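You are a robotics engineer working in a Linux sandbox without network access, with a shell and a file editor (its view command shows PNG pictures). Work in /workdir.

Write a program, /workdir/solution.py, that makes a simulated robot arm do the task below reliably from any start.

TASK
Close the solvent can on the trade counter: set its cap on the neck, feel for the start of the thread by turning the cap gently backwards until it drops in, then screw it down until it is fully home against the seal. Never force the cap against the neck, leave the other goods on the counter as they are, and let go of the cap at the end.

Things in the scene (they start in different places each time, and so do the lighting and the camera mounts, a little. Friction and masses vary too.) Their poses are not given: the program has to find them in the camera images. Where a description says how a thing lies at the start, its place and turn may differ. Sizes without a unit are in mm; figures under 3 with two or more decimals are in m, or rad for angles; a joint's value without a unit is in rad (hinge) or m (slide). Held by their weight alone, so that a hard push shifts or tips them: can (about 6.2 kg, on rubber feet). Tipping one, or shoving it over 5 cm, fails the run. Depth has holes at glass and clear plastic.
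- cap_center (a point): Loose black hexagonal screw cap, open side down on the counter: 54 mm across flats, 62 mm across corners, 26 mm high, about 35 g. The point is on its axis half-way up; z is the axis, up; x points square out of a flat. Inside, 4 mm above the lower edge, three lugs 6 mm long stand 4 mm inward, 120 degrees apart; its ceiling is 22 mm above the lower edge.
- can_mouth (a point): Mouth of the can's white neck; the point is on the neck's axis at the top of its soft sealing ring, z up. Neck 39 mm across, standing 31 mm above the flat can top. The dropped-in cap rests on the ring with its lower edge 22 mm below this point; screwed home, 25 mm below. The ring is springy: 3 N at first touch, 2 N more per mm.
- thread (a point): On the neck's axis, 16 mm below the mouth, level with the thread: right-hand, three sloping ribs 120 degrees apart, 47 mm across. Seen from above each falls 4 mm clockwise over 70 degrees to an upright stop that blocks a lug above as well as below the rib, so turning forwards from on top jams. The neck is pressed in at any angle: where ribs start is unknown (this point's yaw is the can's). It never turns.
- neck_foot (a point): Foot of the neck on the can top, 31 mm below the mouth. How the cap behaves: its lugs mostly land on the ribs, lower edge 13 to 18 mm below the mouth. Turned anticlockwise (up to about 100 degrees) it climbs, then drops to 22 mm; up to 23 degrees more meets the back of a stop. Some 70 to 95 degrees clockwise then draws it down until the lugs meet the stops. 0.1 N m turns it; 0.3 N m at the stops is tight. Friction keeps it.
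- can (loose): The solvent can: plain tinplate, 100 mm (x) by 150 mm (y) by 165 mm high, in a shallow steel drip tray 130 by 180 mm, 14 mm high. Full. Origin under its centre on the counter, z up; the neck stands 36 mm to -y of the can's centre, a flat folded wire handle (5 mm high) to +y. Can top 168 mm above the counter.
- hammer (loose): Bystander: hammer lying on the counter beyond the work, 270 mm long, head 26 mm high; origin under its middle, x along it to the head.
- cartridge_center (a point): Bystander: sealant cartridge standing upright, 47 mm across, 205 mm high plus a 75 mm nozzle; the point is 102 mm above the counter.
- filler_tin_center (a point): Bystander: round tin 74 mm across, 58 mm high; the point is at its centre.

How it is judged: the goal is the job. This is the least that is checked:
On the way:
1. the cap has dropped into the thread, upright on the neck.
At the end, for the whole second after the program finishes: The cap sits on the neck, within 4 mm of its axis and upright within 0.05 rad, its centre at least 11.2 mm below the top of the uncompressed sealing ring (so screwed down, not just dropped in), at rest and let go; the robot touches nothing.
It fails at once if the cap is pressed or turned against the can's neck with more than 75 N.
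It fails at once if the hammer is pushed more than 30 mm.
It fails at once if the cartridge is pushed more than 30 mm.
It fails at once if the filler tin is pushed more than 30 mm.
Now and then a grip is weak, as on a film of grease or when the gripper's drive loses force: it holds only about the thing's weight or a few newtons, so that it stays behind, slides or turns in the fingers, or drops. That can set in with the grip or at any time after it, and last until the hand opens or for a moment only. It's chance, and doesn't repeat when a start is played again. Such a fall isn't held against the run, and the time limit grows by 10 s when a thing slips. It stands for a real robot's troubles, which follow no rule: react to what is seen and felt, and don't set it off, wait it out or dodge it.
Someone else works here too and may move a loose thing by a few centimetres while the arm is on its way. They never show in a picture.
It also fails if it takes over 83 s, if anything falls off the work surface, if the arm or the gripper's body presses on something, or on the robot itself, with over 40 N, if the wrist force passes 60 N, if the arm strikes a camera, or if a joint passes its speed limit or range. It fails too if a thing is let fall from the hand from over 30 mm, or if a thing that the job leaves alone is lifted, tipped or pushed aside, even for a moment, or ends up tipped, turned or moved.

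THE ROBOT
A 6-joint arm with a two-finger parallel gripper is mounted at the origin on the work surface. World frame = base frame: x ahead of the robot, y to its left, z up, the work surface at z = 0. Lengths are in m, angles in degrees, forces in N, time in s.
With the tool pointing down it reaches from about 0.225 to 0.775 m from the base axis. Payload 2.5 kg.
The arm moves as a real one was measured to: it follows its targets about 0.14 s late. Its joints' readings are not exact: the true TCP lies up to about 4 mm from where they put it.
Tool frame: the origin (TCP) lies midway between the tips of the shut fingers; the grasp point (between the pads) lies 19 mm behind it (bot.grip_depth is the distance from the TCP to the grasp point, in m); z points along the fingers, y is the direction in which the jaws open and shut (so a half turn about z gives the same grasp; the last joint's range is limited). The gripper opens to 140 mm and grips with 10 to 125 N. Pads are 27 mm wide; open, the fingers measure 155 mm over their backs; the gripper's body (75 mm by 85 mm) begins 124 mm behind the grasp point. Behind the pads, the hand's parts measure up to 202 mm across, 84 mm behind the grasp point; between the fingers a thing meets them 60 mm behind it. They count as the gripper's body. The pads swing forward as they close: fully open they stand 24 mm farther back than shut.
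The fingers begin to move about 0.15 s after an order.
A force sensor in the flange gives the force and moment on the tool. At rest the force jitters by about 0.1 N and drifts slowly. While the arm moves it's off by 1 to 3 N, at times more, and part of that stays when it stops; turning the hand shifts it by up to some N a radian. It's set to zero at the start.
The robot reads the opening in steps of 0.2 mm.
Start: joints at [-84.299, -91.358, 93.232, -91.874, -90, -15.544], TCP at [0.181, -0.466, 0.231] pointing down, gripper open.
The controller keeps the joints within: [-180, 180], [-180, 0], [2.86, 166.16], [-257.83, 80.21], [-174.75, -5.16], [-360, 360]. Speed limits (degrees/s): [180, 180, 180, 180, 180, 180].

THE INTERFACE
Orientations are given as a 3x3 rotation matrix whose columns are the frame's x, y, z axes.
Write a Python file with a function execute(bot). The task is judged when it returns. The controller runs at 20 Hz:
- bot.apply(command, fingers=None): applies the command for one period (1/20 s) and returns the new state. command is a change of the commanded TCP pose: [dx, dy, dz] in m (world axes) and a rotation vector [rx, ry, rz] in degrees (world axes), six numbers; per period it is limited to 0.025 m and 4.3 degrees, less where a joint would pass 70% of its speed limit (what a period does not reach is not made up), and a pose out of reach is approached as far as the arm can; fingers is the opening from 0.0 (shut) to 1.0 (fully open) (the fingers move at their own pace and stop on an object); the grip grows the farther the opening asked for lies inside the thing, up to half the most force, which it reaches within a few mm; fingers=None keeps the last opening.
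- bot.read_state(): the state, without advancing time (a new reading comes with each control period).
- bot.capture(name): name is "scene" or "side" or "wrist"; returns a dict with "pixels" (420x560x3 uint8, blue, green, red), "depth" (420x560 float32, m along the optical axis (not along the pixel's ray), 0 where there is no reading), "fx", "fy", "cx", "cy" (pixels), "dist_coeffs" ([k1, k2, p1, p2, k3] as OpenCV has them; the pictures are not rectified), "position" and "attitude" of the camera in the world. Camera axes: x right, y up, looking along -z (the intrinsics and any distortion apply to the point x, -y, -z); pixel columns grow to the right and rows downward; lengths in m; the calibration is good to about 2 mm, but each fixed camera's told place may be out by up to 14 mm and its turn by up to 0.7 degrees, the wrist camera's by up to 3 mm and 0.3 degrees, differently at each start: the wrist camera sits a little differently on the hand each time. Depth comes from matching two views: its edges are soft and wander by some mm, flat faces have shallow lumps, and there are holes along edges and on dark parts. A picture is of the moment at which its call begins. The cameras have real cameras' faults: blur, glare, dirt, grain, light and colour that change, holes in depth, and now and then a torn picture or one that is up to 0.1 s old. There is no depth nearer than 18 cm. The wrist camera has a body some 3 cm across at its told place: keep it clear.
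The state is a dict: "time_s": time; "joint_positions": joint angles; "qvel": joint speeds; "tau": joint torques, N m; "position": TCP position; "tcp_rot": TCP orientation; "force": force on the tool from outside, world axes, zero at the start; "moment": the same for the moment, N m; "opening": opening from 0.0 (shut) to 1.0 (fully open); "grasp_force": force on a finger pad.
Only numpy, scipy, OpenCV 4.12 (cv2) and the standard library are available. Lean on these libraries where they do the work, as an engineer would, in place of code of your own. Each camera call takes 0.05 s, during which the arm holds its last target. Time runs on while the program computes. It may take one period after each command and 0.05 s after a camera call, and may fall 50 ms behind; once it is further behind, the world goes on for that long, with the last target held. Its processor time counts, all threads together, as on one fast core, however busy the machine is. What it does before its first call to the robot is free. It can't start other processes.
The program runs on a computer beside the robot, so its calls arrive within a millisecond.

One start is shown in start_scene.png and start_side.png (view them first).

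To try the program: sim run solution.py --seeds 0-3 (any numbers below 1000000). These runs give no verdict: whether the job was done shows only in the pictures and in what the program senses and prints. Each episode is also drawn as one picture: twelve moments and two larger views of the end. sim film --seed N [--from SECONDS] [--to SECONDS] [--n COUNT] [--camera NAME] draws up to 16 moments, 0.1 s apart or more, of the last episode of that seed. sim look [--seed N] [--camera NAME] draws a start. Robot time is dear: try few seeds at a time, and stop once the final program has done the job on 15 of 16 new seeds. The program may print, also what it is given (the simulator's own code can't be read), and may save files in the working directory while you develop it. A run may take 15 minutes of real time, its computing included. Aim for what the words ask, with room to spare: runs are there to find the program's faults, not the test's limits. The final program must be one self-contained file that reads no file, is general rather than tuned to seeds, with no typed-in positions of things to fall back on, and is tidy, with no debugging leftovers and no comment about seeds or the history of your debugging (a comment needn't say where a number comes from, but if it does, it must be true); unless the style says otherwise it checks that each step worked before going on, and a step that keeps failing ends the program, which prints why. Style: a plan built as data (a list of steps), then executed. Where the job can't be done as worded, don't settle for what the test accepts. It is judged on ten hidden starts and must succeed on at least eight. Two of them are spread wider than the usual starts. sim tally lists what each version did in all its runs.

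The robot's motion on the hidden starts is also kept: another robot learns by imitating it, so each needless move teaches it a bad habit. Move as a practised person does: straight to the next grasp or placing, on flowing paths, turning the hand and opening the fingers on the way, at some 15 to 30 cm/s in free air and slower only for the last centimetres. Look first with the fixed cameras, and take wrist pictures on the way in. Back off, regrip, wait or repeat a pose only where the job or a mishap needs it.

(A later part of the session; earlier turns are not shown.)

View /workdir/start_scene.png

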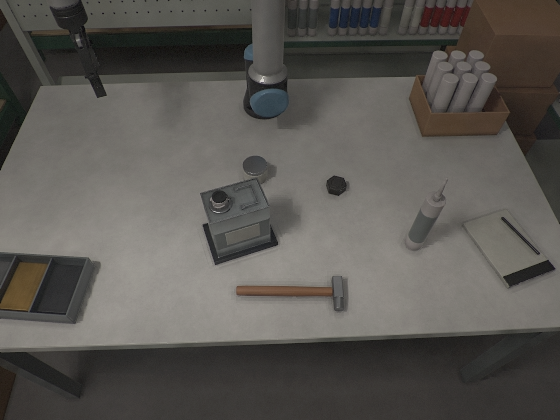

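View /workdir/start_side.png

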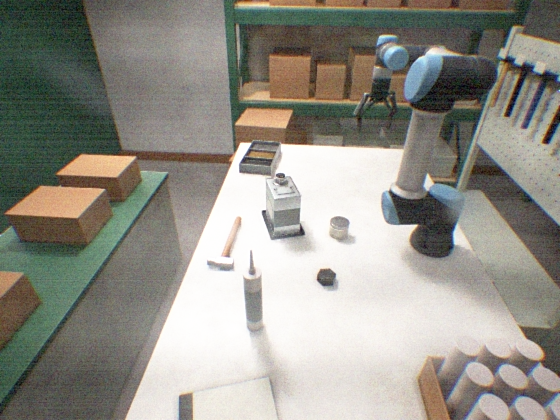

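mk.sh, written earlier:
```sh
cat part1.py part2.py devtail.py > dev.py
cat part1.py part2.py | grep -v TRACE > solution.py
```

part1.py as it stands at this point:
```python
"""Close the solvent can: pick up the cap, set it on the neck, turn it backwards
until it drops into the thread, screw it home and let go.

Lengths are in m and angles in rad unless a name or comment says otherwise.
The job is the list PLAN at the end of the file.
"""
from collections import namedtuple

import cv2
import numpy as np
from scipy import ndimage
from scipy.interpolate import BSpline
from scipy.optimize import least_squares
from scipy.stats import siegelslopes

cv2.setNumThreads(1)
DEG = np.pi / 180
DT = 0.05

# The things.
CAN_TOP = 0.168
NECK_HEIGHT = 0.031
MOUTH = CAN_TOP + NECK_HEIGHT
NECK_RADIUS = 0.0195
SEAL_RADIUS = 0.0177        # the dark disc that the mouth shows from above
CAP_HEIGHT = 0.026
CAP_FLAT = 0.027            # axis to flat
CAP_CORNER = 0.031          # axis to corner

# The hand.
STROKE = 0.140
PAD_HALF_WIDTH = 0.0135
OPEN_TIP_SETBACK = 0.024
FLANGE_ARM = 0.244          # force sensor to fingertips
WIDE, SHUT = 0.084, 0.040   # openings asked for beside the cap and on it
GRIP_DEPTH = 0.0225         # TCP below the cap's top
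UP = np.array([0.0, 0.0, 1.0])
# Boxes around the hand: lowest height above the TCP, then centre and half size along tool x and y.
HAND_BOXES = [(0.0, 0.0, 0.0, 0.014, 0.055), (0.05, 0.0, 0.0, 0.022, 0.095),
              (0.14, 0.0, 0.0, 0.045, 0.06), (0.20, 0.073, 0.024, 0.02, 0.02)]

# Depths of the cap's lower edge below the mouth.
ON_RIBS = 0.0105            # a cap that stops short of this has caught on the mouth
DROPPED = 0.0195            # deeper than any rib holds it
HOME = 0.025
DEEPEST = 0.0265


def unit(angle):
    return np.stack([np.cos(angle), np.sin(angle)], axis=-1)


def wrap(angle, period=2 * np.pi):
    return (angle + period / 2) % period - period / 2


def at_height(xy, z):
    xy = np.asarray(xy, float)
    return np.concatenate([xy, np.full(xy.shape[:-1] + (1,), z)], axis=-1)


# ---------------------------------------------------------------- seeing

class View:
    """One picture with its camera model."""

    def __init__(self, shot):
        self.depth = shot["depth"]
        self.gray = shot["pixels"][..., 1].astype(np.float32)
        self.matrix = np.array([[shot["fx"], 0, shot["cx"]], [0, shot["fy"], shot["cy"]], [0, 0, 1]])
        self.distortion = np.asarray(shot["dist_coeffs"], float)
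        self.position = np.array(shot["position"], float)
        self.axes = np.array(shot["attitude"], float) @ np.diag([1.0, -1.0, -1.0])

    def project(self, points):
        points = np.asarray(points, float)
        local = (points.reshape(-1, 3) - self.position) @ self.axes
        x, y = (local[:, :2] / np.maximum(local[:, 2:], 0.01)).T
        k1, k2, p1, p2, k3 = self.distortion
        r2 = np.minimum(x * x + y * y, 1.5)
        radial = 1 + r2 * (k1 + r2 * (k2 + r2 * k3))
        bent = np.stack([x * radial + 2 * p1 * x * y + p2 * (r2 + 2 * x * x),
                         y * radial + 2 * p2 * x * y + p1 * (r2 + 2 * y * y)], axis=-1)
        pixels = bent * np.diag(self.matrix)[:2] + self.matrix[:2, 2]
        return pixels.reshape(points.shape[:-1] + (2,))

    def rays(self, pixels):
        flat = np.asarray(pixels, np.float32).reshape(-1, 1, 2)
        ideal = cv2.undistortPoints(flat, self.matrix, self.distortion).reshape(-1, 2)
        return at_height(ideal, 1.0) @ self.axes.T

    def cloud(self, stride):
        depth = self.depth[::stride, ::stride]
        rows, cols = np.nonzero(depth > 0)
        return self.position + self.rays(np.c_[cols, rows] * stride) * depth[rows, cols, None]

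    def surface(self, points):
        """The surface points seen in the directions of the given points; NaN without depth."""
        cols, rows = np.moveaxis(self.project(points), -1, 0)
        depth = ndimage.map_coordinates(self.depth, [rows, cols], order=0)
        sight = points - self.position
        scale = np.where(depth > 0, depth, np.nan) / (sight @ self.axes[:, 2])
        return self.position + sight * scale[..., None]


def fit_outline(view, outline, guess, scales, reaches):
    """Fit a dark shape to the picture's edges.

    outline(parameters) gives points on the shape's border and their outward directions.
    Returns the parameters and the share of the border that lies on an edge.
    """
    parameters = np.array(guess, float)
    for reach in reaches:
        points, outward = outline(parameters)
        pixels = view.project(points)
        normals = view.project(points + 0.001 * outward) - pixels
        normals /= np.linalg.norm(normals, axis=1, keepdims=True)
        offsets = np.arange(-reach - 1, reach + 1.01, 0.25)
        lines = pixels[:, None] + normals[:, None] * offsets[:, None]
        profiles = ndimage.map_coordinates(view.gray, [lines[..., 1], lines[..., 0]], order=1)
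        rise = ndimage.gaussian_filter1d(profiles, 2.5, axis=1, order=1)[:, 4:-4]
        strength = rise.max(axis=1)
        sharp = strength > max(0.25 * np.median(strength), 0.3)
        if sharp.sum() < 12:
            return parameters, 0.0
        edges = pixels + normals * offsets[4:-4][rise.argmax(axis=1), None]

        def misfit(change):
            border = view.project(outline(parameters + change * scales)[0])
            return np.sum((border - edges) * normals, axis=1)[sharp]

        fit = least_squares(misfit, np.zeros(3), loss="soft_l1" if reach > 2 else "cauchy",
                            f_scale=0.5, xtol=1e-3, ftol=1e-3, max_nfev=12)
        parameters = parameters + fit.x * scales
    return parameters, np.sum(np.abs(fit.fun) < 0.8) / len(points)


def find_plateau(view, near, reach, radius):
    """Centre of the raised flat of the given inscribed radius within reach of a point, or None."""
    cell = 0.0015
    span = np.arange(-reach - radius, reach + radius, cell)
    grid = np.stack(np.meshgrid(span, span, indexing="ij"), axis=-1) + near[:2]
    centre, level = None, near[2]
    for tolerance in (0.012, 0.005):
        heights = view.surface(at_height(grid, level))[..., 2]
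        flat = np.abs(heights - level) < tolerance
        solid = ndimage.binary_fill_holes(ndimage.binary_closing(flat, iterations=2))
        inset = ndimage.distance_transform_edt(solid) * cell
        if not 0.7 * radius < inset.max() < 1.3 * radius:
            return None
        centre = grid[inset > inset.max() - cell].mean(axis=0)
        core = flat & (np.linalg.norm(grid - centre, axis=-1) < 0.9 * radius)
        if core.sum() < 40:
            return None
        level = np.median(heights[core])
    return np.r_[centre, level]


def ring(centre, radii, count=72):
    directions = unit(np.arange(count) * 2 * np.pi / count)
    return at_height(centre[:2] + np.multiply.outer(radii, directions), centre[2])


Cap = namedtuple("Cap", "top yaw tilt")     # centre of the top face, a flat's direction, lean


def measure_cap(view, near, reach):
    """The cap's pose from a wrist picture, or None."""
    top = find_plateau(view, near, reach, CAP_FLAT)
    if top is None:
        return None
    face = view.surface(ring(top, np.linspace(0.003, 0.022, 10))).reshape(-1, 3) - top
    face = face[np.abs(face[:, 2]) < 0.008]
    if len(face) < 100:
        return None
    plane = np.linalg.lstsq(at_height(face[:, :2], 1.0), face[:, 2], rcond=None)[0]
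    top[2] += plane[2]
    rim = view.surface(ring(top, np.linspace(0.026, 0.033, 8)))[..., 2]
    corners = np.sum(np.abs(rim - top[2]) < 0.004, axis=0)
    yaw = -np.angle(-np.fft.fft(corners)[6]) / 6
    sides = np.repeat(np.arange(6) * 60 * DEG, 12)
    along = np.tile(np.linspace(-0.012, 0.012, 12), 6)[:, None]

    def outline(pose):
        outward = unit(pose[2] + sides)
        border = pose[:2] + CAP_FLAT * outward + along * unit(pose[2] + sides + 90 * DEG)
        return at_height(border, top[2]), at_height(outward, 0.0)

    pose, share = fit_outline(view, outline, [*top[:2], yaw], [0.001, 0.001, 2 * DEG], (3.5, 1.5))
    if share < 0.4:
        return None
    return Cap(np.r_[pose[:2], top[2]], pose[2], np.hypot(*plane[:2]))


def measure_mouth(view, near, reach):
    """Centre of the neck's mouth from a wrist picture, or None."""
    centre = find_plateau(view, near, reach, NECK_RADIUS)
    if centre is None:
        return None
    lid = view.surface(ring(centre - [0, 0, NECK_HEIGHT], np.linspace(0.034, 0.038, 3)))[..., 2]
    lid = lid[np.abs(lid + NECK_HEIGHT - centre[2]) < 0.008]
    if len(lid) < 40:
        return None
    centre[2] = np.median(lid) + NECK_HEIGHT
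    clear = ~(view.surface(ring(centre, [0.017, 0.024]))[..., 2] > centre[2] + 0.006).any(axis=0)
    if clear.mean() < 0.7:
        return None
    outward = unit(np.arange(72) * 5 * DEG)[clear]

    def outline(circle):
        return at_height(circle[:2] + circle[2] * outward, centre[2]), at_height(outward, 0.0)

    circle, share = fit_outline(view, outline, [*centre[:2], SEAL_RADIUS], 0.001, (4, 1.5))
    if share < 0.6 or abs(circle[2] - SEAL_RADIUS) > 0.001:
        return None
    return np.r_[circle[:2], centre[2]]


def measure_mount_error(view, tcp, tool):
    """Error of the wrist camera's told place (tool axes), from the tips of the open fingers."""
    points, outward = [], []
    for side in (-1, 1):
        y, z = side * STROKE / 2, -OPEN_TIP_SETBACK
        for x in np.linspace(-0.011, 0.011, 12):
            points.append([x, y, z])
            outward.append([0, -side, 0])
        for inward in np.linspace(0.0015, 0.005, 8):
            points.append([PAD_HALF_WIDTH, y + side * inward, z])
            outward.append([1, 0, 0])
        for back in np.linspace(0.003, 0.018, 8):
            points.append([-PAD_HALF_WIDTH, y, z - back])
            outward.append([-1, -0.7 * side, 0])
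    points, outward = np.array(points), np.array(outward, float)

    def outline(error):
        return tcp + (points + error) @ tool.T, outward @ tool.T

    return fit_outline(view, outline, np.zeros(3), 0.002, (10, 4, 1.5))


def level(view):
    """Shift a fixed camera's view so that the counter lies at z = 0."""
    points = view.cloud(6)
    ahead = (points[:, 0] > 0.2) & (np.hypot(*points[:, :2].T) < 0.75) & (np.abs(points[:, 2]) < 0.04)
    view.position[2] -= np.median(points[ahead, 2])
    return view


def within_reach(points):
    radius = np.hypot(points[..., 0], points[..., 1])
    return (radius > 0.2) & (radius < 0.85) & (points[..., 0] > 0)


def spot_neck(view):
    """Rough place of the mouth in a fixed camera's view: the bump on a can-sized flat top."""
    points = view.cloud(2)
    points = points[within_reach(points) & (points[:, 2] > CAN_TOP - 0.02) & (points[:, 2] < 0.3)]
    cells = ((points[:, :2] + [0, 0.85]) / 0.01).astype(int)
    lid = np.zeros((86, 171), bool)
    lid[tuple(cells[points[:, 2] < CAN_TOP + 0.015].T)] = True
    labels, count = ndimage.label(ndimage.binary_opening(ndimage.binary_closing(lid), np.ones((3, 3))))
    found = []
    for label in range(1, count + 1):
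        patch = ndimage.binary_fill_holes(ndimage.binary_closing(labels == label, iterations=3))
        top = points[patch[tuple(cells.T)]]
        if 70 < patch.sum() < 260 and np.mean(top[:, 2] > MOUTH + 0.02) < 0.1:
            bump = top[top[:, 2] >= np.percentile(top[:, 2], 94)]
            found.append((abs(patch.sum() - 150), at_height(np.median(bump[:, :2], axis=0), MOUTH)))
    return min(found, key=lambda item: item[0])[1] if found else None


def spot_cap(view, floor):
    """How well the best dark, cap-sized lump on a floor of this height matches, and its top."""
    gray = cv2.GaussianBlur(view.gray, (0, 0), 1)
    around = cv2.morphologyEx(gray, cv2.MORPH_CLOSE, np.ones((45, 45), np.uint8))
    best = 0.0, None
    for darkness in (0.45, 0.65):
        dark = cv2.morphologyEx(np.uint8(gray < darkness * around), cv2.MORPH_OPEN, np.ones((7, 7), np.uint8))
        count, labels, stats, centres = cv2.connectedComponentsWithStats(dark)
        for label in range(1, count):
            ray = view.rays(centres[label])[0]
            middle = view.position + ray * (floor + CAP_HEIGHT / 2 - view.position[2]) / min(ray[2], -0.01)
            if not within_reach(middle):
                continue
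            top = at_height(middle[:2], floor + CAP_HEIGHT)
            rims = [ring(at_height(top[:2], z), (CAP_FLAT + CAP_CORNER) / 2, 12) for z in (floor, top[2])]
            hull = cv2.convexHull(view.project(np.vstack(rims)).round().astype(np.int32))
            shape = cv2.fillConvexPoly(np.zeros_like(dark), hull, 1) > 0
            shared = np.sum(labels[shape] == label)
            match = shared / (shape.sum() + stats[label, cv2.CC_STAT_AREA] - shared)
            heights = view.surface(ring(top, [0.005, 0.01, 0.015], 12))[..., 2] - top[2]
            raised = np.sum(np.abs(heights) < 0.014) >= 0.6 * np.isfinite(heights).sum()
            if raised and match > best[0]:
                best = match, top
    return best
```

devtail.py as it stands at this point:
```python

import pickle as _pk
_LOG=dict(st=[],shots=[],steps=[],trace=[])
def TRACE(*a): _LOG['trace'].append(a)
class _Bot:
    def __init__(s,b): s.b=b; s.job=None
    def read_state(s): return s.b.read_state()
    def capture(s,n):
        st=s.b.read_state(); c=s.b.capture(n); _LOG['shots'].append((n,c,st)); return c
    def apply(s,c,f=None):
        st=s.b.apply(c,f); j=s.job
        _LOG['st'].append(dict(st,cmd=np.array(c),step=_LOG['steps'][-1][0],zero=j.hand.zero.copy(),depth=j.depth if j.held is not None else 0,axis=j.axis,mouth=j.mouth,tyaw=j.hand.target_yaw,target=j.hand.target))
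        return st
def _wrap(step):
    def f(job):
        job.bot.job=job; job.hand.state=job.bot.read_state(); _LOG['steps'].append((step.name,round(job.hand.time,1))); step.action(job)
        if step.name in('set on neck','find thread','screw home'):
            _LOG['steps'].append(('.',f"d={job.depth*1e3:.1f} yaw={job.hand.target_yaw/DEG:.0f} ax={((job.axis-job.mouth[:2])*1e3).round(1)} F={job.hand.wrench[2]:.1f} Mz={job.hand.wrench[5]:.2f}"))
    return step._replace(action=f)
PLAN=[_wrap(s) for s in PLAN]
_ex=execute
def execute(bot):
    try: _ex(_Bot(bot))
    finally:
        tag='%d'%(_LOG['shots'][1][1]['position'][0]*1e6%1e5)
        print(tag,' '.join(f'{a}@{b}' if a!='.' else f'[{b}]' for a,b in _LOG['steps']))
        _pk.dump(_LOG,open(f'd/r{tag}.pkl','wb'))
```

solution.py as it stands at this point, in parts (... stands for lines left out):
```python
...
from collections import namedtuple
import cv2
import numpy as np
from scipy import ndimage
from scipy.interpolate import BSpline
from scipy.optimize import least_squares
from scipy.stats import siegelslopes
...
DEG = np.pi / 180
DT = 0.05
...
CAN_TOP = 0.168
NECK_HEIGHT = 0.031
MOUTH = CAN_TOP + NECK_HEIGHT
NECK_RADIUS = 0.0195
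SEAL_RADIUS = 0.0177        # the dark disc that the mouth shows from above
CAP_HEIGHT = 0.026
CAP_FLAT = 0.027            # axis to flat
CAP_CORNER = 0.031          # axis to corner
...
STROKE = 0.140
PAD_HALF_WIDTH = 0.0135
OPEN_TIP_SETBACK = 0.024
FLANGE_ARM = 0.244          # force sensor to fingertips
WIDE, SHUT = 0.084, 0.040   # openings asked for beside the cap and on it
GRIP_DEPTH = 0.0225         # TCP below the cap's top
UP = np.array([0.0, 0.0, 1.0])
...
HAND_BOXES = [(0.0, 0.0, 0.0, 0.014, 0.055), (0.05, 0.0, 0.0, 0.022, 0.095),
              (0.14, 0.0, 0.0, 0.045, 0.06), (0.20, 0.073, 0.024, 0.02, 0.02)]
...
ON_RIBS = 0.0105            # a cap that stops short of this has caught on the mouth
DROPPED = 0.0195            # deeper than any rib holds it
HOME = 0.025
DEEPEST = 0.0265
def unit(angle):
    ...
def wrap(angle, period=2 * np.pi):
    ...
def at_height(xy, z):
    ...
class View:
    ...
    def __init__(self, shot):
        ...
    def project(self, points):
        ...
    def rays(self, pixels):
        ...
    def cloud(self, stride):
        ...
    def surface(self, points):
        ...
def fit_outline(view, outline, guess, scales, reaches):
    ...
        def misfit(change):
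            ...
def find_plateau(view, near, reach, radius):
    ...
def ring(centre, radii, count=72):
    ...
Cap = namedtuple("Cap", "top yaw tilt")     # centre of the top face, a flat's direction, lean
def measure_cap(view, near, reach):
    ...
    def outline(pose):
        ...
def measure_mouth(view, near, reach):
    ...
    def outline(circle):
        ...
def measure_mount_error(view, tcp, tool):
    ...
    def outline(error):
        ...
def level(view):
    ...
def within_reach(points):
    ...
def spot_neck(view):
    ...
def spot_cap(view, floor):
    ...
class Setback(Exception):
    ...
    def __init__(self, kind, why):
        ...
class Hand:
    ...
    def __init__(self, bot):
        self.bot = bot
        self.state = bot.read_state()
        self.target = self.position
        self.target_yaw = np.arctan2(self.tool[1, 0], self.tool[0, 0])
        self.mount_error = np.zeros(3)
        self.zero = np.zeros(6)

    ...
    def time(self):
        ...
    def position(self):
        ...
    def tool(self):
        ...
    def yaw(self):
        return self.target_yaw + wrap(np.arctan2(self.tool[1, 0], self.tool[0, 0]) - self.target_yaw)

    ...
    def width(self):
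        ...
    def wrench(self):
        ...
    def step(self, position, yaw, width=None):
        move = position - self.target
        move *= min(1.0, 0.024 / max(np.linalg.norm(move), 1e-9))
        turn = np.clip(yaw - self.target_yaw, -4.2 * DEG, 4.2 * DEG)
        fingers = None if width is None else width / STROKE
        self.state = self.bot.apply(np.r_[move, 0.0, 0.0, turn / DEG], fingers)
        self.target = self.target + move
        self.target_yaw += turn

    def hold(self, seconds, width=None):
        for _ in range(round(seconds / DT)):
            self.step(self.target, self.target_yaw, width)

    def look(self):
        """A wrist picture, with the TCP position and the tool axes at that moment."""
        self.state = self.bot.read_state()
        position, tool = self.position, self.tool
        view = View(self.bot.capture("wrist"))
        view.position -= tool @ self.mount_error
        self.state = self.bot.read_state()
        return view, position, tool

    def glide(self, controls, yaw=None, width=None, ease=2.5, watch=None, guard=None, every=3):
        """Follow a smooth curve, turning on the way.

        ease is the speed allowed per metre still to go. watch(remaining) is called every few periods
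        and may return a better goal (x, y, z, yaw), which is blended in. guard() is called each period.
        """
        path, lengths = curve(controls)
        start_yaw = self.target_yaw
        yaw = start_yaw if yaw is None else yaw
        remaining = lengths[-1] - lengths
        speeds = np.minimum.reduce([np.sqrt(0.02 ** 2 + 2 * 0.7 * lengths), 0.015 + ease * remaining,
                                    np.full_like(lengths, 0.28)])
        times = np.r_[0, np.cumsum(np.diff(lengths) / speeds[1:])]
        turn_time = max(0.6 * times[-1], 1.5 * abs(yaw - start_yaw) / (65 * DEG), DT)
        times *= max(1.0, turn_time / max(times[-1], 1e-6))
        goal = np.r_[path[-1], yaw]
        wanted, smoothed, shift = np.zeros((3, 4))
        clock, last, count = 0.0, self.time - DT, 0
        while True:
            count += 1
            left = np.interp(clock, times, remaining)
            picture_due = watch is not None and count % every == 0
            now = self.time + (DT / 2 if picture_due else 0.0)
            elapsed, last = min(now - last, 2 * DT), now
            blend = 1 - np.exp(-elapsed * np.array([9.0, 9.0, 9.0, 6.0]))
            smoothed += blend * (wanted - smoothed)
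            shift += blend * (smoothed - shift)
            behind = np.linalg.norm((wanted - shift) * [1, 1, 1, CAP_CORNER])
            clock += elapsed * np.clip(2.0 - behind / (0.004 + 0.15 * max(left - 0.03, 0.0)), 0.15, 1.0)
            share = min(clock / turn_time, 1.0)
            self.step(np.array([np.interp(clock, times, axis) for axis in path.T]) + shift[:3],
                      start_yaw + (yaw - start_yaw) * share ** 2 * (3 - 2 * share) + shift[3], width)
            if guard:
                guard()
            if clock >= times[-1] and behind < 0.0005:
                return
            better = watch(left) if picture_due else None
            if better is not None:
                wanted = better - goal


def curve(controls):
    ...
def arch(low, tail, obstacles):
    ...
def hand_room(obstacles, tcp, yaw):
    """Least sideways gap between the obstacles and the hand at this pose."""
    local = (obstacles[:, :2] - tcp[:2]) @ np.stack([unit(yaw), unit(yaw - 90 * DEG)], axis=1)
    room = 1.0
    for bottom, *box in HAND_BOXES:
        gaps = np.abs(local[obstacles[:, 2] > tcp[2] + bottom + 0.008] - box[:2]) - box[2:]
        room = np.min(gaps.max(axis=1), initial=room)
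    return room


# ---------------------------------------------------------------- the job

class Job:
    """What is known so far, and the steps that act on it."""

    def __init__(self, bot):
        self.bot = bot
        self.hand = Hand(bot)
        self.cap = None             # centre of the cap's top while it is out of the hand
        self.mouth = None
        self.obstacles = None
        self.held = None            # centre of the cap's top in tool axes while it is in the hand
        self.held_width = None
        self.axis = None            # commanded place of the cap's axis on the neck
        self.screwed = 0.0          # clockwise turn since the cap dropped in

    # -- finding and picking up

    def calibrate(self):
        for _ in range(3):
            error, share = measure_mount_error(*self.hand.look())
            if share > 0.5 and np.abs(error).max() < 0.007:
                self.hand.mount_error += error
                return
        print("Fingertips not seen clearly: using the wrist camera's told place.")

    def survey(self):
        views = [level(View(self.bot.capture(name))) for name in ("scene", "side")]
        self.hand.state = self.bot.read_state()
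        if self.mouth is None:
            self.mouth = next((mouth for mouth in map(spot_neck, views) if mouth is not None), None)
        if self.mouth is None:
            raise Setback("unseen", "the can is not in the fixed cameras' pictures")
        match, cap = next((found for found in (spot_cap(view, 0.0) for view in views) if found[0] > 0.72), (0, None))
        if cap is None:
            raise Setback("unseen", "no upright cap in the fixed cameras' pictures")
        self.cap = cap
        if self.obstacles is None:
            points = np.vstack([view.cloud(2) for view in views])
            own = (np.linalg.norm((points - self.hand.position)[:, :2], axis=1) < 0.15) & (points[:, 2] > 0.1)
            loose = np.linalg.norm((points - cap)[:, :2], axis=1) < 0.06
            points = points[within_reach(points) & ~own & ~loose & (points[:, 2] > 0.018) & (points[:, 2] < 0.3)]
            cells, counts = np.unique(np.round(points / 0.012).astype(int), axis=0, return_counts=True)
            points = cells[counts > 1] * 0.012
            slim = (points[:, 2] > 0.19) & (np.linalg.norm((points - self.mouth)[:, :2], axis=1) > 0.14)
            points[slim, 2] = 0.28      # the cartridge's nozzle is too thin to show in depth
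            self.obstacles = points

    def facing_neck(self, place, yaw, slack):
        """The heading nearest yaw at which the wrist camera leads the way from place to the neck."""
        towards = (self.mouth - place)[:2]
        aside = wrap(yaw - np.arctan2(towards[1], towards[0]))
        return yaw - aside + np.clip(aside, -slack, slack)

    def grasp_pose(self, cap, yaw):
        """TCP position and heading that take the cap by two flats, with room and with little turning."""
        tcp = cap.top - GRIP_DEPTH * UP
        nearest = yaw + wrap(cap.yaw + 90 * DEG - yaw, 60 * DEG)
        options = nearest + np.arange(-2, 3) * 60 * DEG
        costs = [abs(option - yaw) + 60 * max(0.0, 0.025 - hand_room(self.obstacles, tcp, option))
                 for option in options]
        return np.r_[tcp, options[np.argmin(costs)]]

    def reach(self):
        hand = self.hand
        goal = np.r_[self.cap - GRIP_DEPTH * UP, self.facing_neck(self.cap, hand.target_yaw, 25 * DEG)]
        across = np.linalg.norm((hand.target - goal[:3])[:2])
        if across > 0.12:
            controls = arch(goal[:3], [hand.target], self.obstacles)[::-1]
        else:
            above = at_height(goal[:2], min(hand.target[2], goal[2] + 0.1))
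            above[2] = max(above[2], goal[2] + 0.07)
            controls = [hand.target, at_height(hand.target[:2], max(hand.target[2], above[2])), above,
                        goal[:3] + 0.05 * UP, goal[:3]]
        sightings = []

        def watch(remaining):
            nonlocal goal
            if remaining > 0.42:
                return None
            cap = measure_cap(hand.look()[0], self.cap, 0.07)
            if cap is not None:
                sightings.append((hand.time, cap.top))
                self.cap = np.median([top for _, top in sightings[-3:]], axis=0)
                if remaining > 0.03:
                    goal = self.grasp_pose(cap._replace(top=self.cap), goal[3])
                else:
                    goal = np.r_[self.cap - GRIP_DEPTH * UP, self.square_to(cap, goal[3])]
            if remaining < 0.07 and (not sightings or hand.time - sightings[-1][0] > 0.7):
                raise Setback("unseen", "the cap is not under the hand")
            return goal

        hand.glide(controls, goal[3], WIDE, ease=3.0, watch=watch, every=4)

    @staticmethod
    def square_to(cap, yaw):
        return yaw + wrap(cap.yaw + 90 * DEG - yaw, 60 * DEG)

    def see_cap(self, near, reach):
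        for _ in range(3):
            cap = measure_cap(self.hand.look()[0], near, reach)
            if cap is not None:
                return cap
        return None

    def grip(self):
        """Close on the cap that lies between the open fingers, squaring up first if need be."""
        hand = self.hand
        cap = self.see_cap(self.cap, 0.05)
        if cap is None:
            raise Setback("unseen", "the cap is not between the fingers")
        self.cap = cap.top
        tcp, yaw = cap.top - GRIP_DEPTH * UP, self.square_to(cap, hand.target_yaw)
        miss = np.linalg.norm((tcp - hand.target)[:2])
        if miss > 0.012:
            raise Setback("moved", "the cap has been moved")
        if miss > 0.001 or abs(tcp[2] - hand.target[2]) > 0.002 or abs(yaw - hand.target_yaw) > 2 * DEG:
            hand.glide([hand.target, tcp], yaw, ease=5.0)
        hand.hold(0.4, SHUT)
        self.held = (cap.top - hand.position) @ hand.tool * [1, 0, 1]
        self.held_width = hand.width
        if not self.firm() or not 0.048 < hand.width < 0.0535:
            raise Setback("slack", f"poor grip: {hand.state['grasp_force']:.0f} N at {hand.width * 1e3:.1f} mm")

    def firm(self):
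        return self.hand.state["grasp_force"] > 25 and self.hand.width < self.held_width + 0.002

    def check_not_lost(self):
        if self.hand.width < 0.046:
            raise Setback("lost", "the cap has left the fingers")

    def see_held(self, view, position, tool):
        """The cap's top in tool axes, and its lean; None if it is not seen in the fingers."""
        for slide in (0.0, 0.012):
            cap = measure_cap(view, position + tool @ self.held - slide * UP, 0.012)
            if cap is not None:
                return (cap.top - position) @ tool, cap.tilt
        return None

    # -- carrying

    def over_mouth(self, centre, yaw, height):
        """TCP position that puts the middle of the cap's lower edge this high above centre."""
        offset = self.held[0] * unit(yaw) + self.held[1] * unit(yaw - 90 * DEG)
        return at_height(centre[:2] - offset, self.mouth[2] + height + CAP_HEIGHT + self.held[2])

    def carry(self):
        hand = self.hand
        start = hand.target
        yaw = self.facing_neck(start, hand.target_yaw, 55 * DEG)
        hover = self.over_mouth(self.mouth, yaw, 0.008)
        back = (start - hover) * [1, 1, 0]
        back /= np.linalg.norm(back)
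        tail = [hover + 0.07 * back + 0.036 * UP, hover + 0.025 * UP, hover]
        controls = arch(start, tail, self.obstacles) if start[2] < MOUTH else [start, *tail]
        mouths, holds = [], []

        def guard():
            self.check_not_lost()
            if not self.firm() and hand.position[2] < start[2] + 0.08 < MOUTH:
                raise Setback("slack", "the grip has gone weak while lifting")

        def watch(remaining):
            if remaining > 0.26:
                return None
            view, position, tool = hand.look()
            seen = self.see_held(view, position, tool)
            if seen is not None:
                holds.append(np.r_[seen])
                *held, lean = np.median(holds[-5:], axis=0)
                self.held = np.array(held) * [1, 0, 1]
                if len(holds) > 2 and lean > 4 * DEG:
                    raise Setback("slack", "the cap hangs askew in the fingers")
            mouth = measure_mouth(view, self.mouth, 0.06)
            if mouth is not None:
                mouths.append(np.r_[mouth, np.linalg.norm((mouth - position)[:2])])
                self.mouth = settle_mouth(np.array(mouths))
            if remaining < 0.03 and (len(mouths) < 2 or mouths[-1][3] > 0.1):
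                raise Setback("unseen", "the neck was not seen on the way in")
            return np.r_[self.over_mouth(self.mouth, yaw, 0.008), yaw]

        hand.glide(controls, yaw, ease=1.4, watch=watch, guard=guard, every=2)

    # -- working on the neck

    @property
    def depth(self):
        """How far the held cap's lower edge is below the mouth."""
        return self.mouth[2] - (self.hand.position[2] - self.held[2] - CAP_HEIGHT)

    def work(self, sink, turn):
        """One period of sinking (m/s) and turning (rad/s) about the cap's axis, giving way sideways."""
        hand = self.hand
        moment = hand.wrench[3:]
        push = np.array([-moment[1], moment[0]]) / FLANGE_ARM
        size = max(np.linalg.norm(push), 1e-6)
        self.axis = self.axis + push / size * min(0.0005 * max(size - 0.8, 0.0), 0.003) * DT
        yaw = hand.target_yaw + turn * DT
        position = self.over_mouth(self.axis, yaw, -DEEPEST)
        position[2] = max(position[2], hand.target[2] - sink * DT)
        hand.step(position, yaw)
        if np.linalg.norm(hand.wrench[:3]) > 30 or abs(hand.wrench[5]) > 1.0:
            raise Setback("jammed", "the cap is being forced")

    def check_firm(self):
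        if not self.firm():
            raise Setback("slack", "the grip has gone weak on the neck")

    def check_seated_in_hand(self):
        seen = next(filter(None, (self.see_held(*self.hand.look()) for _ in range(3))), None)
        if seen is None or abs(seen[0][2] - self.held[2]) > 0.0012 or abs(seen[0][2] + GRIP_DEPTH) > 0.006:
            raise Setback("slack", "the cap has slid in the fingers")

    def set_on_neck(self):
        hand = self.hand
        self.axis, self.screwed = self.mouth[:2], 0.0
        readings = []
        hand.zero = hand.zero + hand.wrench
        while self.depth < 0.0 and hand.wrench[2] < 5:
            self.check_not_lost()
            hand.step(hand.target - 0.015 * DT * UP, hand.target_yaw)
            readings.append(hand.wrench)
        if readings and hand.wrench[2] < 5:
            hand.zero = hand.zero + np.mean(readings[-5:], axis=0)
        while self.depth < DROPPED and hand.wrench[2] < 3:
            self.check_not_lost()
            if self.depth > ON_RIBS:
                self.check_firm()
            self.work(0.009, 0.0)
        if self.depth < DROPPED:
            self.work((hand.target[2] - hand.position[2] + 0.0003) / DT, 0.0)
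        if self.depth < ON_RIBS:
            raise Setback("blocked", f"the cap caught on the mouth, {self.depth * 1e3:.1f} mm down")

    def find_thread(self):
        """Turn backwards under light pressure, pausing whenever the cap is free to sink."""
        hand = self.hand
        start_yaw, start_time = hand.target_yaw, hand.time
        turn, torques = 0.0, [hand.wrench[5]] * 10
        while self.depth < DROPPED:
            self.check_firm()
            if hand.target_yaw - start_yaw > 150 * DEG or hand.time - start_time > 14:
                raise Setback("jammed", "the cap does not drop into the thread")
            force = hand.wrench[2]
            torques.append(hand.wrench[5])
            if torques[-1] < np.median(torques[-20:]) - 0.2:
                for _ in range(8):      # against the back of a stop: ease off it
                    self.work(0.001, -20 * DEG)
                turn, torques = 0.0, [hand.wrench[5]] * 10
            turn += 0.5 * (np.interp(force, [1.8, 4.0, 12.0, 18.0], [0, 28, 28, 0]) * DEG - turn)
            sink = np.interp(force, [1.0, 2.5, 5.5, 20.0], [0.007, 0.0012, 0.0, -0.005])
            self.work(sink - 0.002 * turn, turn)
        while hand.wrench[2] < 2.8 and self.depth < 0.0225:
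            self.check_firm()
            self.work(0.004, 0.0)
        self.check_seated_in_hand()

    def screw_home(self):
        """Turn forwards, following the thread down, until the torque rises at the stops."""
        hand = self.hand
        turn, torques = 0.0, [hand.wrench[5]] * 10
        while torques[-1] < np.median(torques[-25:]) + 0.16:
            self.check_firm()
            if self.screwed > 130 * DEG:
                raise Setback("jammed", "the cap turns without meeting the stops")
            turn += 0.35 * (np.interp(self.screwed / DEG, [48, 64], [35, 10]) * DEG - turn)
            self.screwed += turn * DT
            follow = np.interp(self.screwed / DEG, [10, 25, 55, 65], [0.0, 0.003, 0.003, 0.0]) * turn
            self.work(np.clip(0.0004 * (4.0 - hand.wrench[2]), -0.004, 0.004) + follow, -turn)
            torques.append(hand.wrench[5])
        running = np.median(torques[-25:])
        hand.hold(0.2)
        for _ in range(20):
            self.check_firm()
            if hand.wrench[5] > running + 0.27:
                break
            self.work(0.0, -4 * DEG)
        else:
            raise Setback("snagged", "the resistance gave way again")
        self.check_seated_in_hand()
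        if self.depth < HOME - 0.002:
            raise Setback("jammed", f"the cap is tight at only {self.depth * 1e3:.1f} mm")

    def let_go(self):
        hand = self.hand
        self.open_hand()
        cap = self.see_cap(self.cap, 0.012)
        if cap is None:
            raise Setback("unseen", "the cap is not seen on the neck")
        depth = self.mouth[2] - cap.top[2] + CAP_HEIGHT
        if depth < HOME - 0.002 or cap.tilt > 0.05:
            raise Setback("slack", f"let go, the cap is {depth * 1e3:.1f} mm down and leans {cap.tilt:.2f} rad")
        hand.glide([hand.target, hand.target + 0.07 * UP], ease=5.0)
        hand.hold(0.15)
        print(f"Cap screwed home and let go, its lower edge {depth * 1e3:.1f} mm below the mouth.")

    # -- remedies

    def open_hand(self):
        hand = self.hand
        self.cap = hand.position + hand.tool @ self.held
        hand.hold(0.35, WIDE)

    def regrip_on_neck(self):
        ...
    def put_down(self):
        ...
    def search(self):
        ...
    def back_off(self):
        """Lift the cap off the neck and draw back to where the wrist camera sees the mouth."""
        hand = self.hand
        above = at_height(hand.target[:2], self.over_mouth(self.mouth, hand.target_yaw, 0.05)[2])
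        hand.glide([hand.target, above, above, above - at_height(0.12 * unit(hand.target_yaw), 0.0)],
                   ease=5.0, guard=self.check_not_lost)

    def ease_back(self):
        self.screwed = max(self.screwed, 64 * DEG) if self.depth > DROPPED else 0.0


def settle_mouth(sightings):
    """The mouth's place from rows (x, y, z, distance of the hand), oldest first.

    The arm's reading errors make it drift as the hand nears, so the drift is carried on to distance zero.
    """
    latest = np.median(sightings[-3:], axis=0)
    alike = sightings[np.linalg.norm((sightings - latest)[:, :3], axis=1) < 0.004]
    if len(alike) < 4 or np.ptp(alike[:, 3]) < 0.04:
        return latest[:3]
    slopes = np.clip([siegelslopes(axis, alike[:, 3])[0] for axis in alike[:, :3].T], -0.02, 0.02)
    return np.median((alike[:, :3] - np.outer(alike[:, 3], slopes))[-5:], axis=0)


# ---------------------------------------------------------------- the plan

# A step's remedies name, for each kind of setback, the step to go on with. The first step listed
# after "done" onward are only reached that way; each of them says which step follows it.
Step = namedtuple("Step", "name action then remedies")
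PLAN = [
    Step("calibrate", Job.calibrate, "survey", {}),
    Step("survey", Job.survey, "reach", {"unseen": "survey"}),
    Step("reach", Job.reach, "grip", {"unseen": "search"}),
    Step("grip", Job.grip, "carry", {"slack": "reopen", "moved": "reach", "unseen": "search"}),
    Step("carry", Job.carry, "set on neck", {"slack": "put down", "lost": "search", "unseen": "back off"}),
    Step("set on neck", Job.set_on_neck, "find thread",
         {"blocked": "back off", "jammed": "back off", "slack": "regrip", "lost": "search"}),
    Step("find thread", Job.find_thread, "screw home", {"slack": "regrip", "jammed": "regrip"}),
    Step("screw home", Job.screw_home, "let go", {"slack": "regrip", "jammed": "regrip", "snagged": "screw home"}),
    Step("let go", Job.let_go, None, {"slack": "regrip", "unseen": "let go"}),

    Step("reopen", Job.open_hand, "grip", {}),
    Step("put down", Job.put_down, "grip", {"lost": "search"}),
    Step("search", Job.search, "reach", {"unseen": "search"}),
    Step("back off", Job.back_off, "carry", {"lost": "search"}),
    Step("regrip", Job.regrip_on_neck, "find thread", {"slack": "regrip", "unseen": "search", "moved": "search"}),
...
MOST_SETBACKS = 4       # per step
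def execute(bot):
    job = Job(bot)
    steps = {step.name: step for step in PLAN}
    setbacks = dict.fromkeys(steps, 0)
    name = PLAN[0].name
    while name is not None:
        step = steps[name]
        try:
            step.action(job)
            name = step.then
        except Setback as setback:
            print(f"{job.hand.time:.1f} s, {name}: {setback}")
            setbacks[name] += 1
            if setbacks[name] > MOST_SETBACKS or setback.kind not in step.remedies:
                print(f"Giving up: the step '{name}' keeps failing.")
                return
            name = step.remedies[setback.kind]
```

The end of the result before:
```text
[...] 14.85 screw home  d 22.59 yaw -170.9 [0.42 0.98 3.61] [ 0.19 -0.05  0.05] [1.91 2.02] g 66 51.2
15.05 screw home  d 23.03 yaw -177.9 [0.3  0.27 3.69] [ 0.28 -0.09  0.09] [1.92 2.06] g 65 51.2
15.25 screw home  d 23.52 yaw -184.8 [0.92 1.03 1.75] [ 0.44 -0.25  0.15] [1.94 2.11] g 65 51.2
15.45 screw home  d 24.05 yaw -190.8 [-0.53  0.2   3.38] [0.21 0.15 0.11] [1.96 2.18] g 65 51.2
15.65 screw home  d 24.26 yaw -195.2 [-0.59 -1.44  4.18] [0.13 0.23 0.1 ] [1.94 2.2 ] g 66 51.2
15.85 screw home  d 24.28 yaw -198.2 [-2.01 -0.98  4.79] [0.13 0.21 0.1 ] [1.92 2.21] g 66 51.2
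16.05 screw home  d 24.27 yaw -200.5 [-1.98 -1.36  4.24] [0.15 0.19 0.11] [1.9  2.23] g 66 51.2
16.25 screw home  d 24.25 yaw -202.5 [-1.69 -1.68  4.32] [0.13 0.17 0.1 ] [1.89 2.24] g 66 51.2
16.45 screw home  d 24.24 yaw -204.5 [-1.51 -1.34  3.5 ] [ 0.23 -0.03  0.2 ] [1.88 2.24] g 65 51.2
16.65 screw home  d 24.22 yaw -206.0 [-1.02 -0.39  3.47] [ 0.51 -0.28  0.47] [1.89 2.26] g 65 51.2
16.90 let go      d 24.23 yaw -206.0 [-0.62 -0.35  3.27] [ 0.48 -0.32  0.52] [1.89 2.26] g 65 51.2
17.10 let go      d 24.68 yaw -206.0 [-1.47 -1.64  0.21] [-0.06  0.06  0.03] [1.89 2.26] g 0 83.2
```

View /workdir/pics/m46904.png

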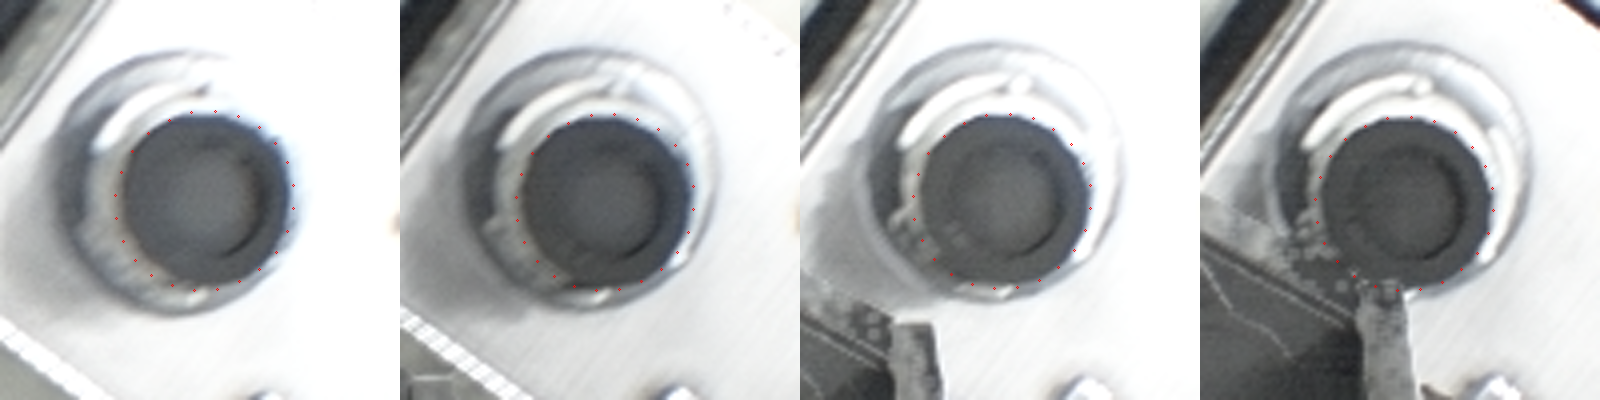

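```bash
cd /workdir; cat > ed.py <<'E'
def edit(f,*pairs):
    s=open(f).read()
    for a,b in pairs:
        assert s.count(a)==1,(s.count(a),a)
        s=s.replace(a,b)
    open(f,'w').write(s)
E
python3 - <<'E'
from ed import edit
edit('part1.py',
("NECK_HEIGHT = 0.031\nMOUTH = CAN_TOP + NECK_HEIGHT\n","MOUTH = 0.199\nMOUTH_OVER_LID = 0.032      # as the wrist camera measures it, from the flat around the neck\n"),
("DT = 0.05\n","DT = 0.05\nLAG = 0.12                  # of the arm behind a steadily moving target, s\n"),
('''    lid = view.surface(ring(centre - [0, 0, NECK_HEIGHT], np.linspace(0.034, 0.038, 3)))[..., 2]
    lid = lid[np.abs(lid + NECK_HEIGHT - centre[2]) < 0.008]
    if len(lid) < 40:
        return None
    centre[2] = np.median(lid) + NECK_HEIGHT
''','''    centre = mouth_by_lid(view, centre)
    if centre is None:
        return None
'''),
('''def measure_mouth(''','''def mouth_by_lid(view, mouth):
    """The mouth with its height taken from the lid around it, which the cap does not hide; or None."""
    lid = view.surface(ring(mouth - MOUTH_OVER_LID * UP, np.linspace(0.035, 0.041, 4)))[..., 2]
    heights = lid[np.abs(lid + MOUTH_OVER_LID - mouth[2]) < 0.006] + MOUTH_OVER_LID
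    return at_height(mouth[:2], np.median(heights)) if len(heights) >= 30 else None


def measure_mouth('''),
("ON_RIBS = 0.0105 ","ON_RIBS = 0.0095 "),("DROPPED = 0.0195 ","DROPPED = 0.0202 "),
("HOME = 0.025\nDEEPEST = 0.0265","HOME = 0.0242               # 25 mm, less what the camera may be out by\nDEEPEST = 0.027"),
("from collections import namedtuple","from collections import deque, namedtuple"),
("def at_height(","def bearing(vector):\n    return np.arctan2(vector[1], vector[0])\n\n\ndef at_height("),
)
edit('part2.py',
("self.target_yaw = np.arctan2(self.tool[1, 0], self.tool[0, 0])\n","self.target_yaw = bearing(self.tool[:, 0])\n        self.orders = deque(maxlen=6)       # (time, x, y, z, yaw)\n"),
("wrap(np.arctan2(self.tool[1, 0], self.tool[0, 0]) - self","wrap(bearing(self.tool[:, 0]) - self"),
("        turn = np.clip(yaw - self.target_yaw, -4.2 * DEG, 4.2 * DEG)\n","""        swing = wrap(bearing(self.target + move) - bearing(self.target))
        turn = np.clip(yaw - self.target_yaw, swing - 5.5 * DEG, swing + 5.5 * DEG)     # spares the last joint
        turn = np.clip(turn, -4.2 * DEG, 4.2 * DEG)
"""),
("""        self.target_yaw += turn
""","""        self.target_yaw += turn
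        self.orders.append(np.r_[self.time, self.target, self.target_yaw])

    def resync(self):
        \"\"\"In slow free motion, correct the target by whatever the controller has left out of the orders.\"\"\"
        times, *poses = np.array(self.orders).T
        if len(times) < 6 or np.any(np.ptp(poses, axis=1) > [0.015, 0.015, 0.015, 3 * DEG]):
            return
        error = np.r_[self.position, self.yaw] - [np.interp(self.time - LAG, times, pose) for pose in poses]
        noise = np.array([0.0004, 0.0004, 0.0004, 0.3 * DEG]) + 0.1 * np.ptp(poses, axis=1)
        error = 0.6 * (error - np.clip(error, -noise, noise))
        TRACE('resync', self.time, error)
        self.target = self.target + error[:3]
        self.target_yaw += error[3]
        for order in self.orders:
            order[1:] += error
"""),
("(65 * DEG), DT)\n        times *= max(1.0, turn_time / max(times[-1], 1e-6))","(75 * DEG), DT)\n        times *= max(1.0, turn_time / max(0.8 * times[-1], 1e-6))"),
("            if guard:\n","            self.resync()\n            if guard:\n"),
("""        towards = (self.mouth - place)[:2]
        aside = wrap(yaw - np.arctan2(towards[1], towards[0]))
""","""        aside = wrap(yaw - bearing(self.mouth - place))
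"""),
("""        goal = np.r_[self.cap - GRIP_DEPTH * UP, self.facing_neck(self.cap, hand.target_yaw, 25 * DEG)]
""","""        natural = hand.target_yaw + wrap(bearing(self.cap) - bearing(hand.target)) / 2
        goal = np.r_[self.cap - GRIP_DEPTH * UP, self.facing_neck(self.cap, natural, 50 * DEG)]
"""),
("55 * DEG)\n        hover","60 * DEG)\n        hover"),
("TRACE(mouths, holds)","TRACE('carry', mouths, holds)"),
("""    def check_seated_in_hand(self):
        seen = next(filter(None, (self.see_held(*self.hand.look()) for _ in range(3))), None)
        if seen is None or abs(seen[0][2] - self.held[2]) > 0.0012 or abs(seen[0][2] + GRIP_DEPTH) > 0.006:
            raise Setback("slack", "the cap has slid in the fingers")
""","""    def gauge_mouth(self, view):
        mouth = mouth_by_lid(view, self.mouth)
        if mouth is not None:
            self.mouth = mouth

    def gauge_depth(self):
        \"\"\"Bring the depth up to date from a picture of cap and lid; the cap must not have slid.\"\"\"
        for _ in range(3):
            view, position, tool = self.hand.look()
            seen = self.see_held(view, position, tool)
            if seen is not None:
                break
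        if seen is None or abs(seen[0][2] - self.held[2]) > 0.0015 or abs(seen[0][2] + GRIP_DEPTH) > 0.006:
            raise Setback("slack", "the cap has slid in the fingers")
        self.held[2] = seen[0][2]
        self.gauge_mouth(view)
"""),
("""            hand.step(hand.target - 0.015 * DT * UP, hand.target_yaw)
""","""            hand.step(at_height(hover[:2], hand.target[2] - 0.015 * DT), hand.target_yaw)
            hand.resync()
"""),
("        readings = []\n","        hover, readings = hand.target, []\n"),
("""        while self.depth < DROPPED and hand.wrench[2] < 3:""","""        self.gauge_mouth(hand.look()[0])
        while self.depth < DROPPED and hand.wrench[2] < 3:"""),
("self.depth < 0.0225:","self.depth < 0.023:"),
("""            self.work(0.004, 0.0)
        self.check_seated_in_hand()""","""            self.work(0.004, 0.0)
        self.gauge_depth()
        if self.depth < DROPPED:
            raise Setback("short", "the cap has not dropped in yet")"""),
("""        self.check_seated_in_hand()
        if self.depth < HOME - 0.002:
            raise Setback("jammed",""","""        self.gauge_depth()
        if self.depth < HOME:
            raise Setback("short","""),
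("""        cap = self.see_cap(self.cap, 0.012)
        if cap is None:
            raise Setback("unseen", "the cap is not seen on the neck")
""","""        view = hand.look()[0]
        cap = measure_cap(view, self.cap, 0.012)
        if cap is None:
            raise Setback("unseen", "the cap is not seen on the neck")
        self.gauge_mouth(view)
"""),
("depth < HOME - 0.002 or","depth < HOME or"),
("""        hand.glide([hand.target, hand.target + 0.07 * UP], ease=5.0)
        hand.hold(0.15)
""","""        self.withdraw()
"""),
("""    # -- remedies
""","""    def withdraw(self):
        hand = self.hand
        hand.glide([hand.target, hand.target + 0.07 * UP], ease=5.0)
        hand.hold(0.15)

    # -- remedies
"""),
("""    def ease_back(self):
        self.screwed = max(self.screwed, 64 * DEG) if self.depth > DROPPED else 0.0
""","""    def ease_back(self):
        \"\"\"Undo a little of the turn, so that the cap can settle before it is screwed on again.\"\"\"
        for _ in range(20):
            self.check_firm()
            self.work(np.clip(0.0004 * (6.0 - self.hand.wrench[2]), -0.004, 0.004), 15 * DEG)
        self.screwed = max(self.screwed - 15 * DEG, 0.0)

    def abandon(self):
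        \"\"\"Let go of the cap if the neck holds it.\"\"\"
        if self.held is not None and self.depth > ON_RIBS and np.linalg.norm(self.hand.target - self.mouth) < 0.04:
            self.open_hand()
            self.withdraw()
"""),
('''"screw home", {"slack": "regrip", "jammed": "regrip"}),''','''"screw home",
         {"slack": "regrip", "jammed": "regrip", "short": "find thread"}),'''),
('''"let go", {"slack": "regrip", "jammed": "regrip", "snagged": "screw home"}),''','''"let go",
         {"slack": "regrip", "jammed": "regrip", "snagged": "screw home", "short": "ease back"}),'''),
('''    Step("regrip", Job.regrip_on_neck, "find thread", {''','''    Step("ease back", Job.ease_back, "find thread", {"slack": "regrip", "jammed": "regrip"}),
    Step("regrip", Job.regrip_on_neck, "find thread",
         {'''),
("""keeps failing.")
""","""keeps failing.")
                job.abandon()
"""),
("""# A step's remedies name, for each kind of setback, the step to go on with. The first step listed
# after "done" onward are only reached that way; each of them says which step follows it.
""","""# Each step names the step that follows it and, for each kind of setback, the step to go on with instead.
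# The steps of the second group are only reached after a setback.
"""),
)
edit('devtail.py',("_LOG['shots'].append((n,c,st))","len(_LOG['shots'])<55 and _LOG['shots'].append((n,c,st))"),
("        _pk.dump","        print('resync',(np.sum([np.abs(t[2]) for t in _LOG['trace'] if t[0]=='resync'],0)*[1e3,1e3,1e3,57]).round(1),'mouths',[(len(t[1]),round(t[1][-1][3]*1e3)) for t in _LOG['trace'] if t[0]=='carry'])\n        _pk.dump"))
E
sh mk.sh; rm d/r*; sim run dev.py --seeds 0,2,6,7,8,9
```

```text
seed 0: ran (18.65 s, 0.05 s of it while the program computed)
  peaks (forces smoothed over 0.04 s; joint_speed as a share of its limit): {'wrist_N': 8.63, 'joint_speed': 0.29}
  printed:
    Cap screwed home and let go, its lower edge 25.0 mm below the mouth.
    46904 calibrate@0.0 survey@0.1 reach@0.2 grip@3.9 carry@4.3 set on neck@7.5 [d=16.6 yaw=68 ax=[0. 0.] F=5.7 Mz=0.01] find thread@10.0 [d=21.9 yaw=106 ax=[0.3 0.4] F=3.0 Mz=0.00] screw home@12.8 [d=25.1 yaw=35 ax=[0.3 0.5] F=3.7 Mz=0.53] let go@15.9
    resync [0. 0. 0. 0.] mouths [(6, 40)]
seed 2: ran (18.87 s, 0.07 s of it while the program computed)
  peaks (forces smoothed over 0.04 s; joint_speed as a share of its limit): {'wrist_N': 8.04, 'joint_speed': 0.32}; upsets: ['cap was moved 19 mm at 1.8 s']
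  printed:
    Cap screwed home and let go, its lower edge 24.7 mm below the mouth.
    63649 calibrate@0.0 survey@0.1 reach@0.1 grip@3.2 carry@3.7 set on neck@7.2 [d=20.6 yaw=52 ax=[0.1 0.2] F=0.2 Mz=-0.02] find thread@10.2 [d=22.0 yaw=52 ax=[0.1 0.2] F=3.4 Mz=-0.00] screw home@10.3 [d=24.8 yaw=-46 ax=[-0.3  1.4] F=4.1 Mz=0.53] let go@16.1
    resync [0. 0. 0. 0.] mouths [(4, 41)]
seed 6: ran (17.85 s)
  peaks (forces smoothed over 0.04 s; joint_speed as a share of its limit): {'wrist_N': 8.49, 'joint_speed': 0.31}
  printed:
    Cap screwed home and let go, its lower edge 24.7 mm below the mouth.
    50449 calibrate@0.0 survey@0.1 reach@0.1 grip@4.1 carry@4.5 set on neck@8.2 [d=20.6 yaw=-21 ax=[0. 0.] F=-0.0 Mz=0.00] find thread@11.1 [d=22.1 yaw=-21 ax=[-0.  0.] F=3.1 Mz=0.00] screw home@11.3 [d=24.9 yaw=-100 ax=[ 0.7 -0.1] F=4.0 Mz=0.62] let go@15.2
    resync [0. 0. 0. 0.] mouths [(4, 45)]
seed 7: ran (18.35 s, 0.05 s of it while the program computed)
  peaks (forces smoothed over 0.04 s; joint_speed as a share of its limit): {'wrist_N': 9.73, 'joint_speed': 0.38}
  printed:
    Cap screwed home and let go, its lower edge 24.7 mm below the mouth.
    39012 calibrate@0.0 survey@0.1 reach@0.2 grip@3.4 carry@3.8 set on neck@7.0 [d=16.7 yaw=73 ax=[-0. -0.] F=8.8 Mz=-0.03] find thread@9.6 [d=21.7 yaw=120 ax=[ 0. -0.] F=3.2 Mz=-0.00] screw home@12.5 [d=24.8 yaw=47 ax=[-0. -0.] F=4.7 Mz=0.54] let go@15.7
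    resync [0. 0. 0. 0.] mouths [(4, 45)]
seed 8: ran (19.95 s)
  peaks (forces smoothed over 0.04 s; joint_speed as a share of its limit): {'wrist_N': 10.36, 'joint_speed': 0.41}; upsets: ['cap was moved 16 mm at 2.6 s']
  printed:
    Cap screwed home and let go, its lower edge 24.8 mm below the mouth.
    84813 calibrate@0.0 survey@0.1 reach@0.1 grip@4.1 carry@4.5 set on neck@8.1 [d=17.8 yaw=-70 ax=[-0.  0.] F=8.1 Mz=-0.03] find thread@10.7 [d=22.3 yaw=-13 ax=[-0.5 -0.5] F=3.0 Mz=-0.07] screw home@14.2 [d=24.9 yaw=-85 ax=[-0.3 -0.5] F=3.5 Mz=0.49] let go@17.2
    resync [0. 0. 0. 0.] mouths [(5, 31)]
seed 9: ran (21.07 s, 0.07 s of it while the program computed)
  peaks (forces smoothed over 0.04 s; joint_speed as a share of its limit): {'wrist_N': 10.4, 'joint_speed': 0.25}; upsets: ['cap was moved 22 mm at 2.9 s']
  printed:
    Cap screwed home and let go, its lower edge 25.1 mm below the mouth.
    49555 calibrate@0.0 survey@0.1 reach@0.2 grip@4.2 carry@4.7 set on neck@8.1 [d=14.6 yaw=-47 ax=[-0.  0.] F=6.3 Mz=0.12] find thread@10.4 [d=22.1 yaw=27 ax=[-0.   0.4] F=3.2 Mz=-0.06] screw home@15.3 [d=25.2 yaw=-44 ax=[0.2 0.3] F=4.5 Mz=0.55] let go@18.4
    resync [0. 0. 0. 0.] mouths [(6, 34)]
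seed 0 drawn, picture: /workdir/pics/film_24_0.png
seed 2 drawn, picture: /workdir/pics/film_24_2.png
seed 6 drawn, picture: /workdir/pics/film_24_6.png
seed 7 drawn, picture: /workdir/pics/film_24_7.png
seed 8 drawn, picture: /workdir/pics/film_24_8.png
seed 9 drawn, picture: /workdir/pics/film_24_9.png
6 run
```

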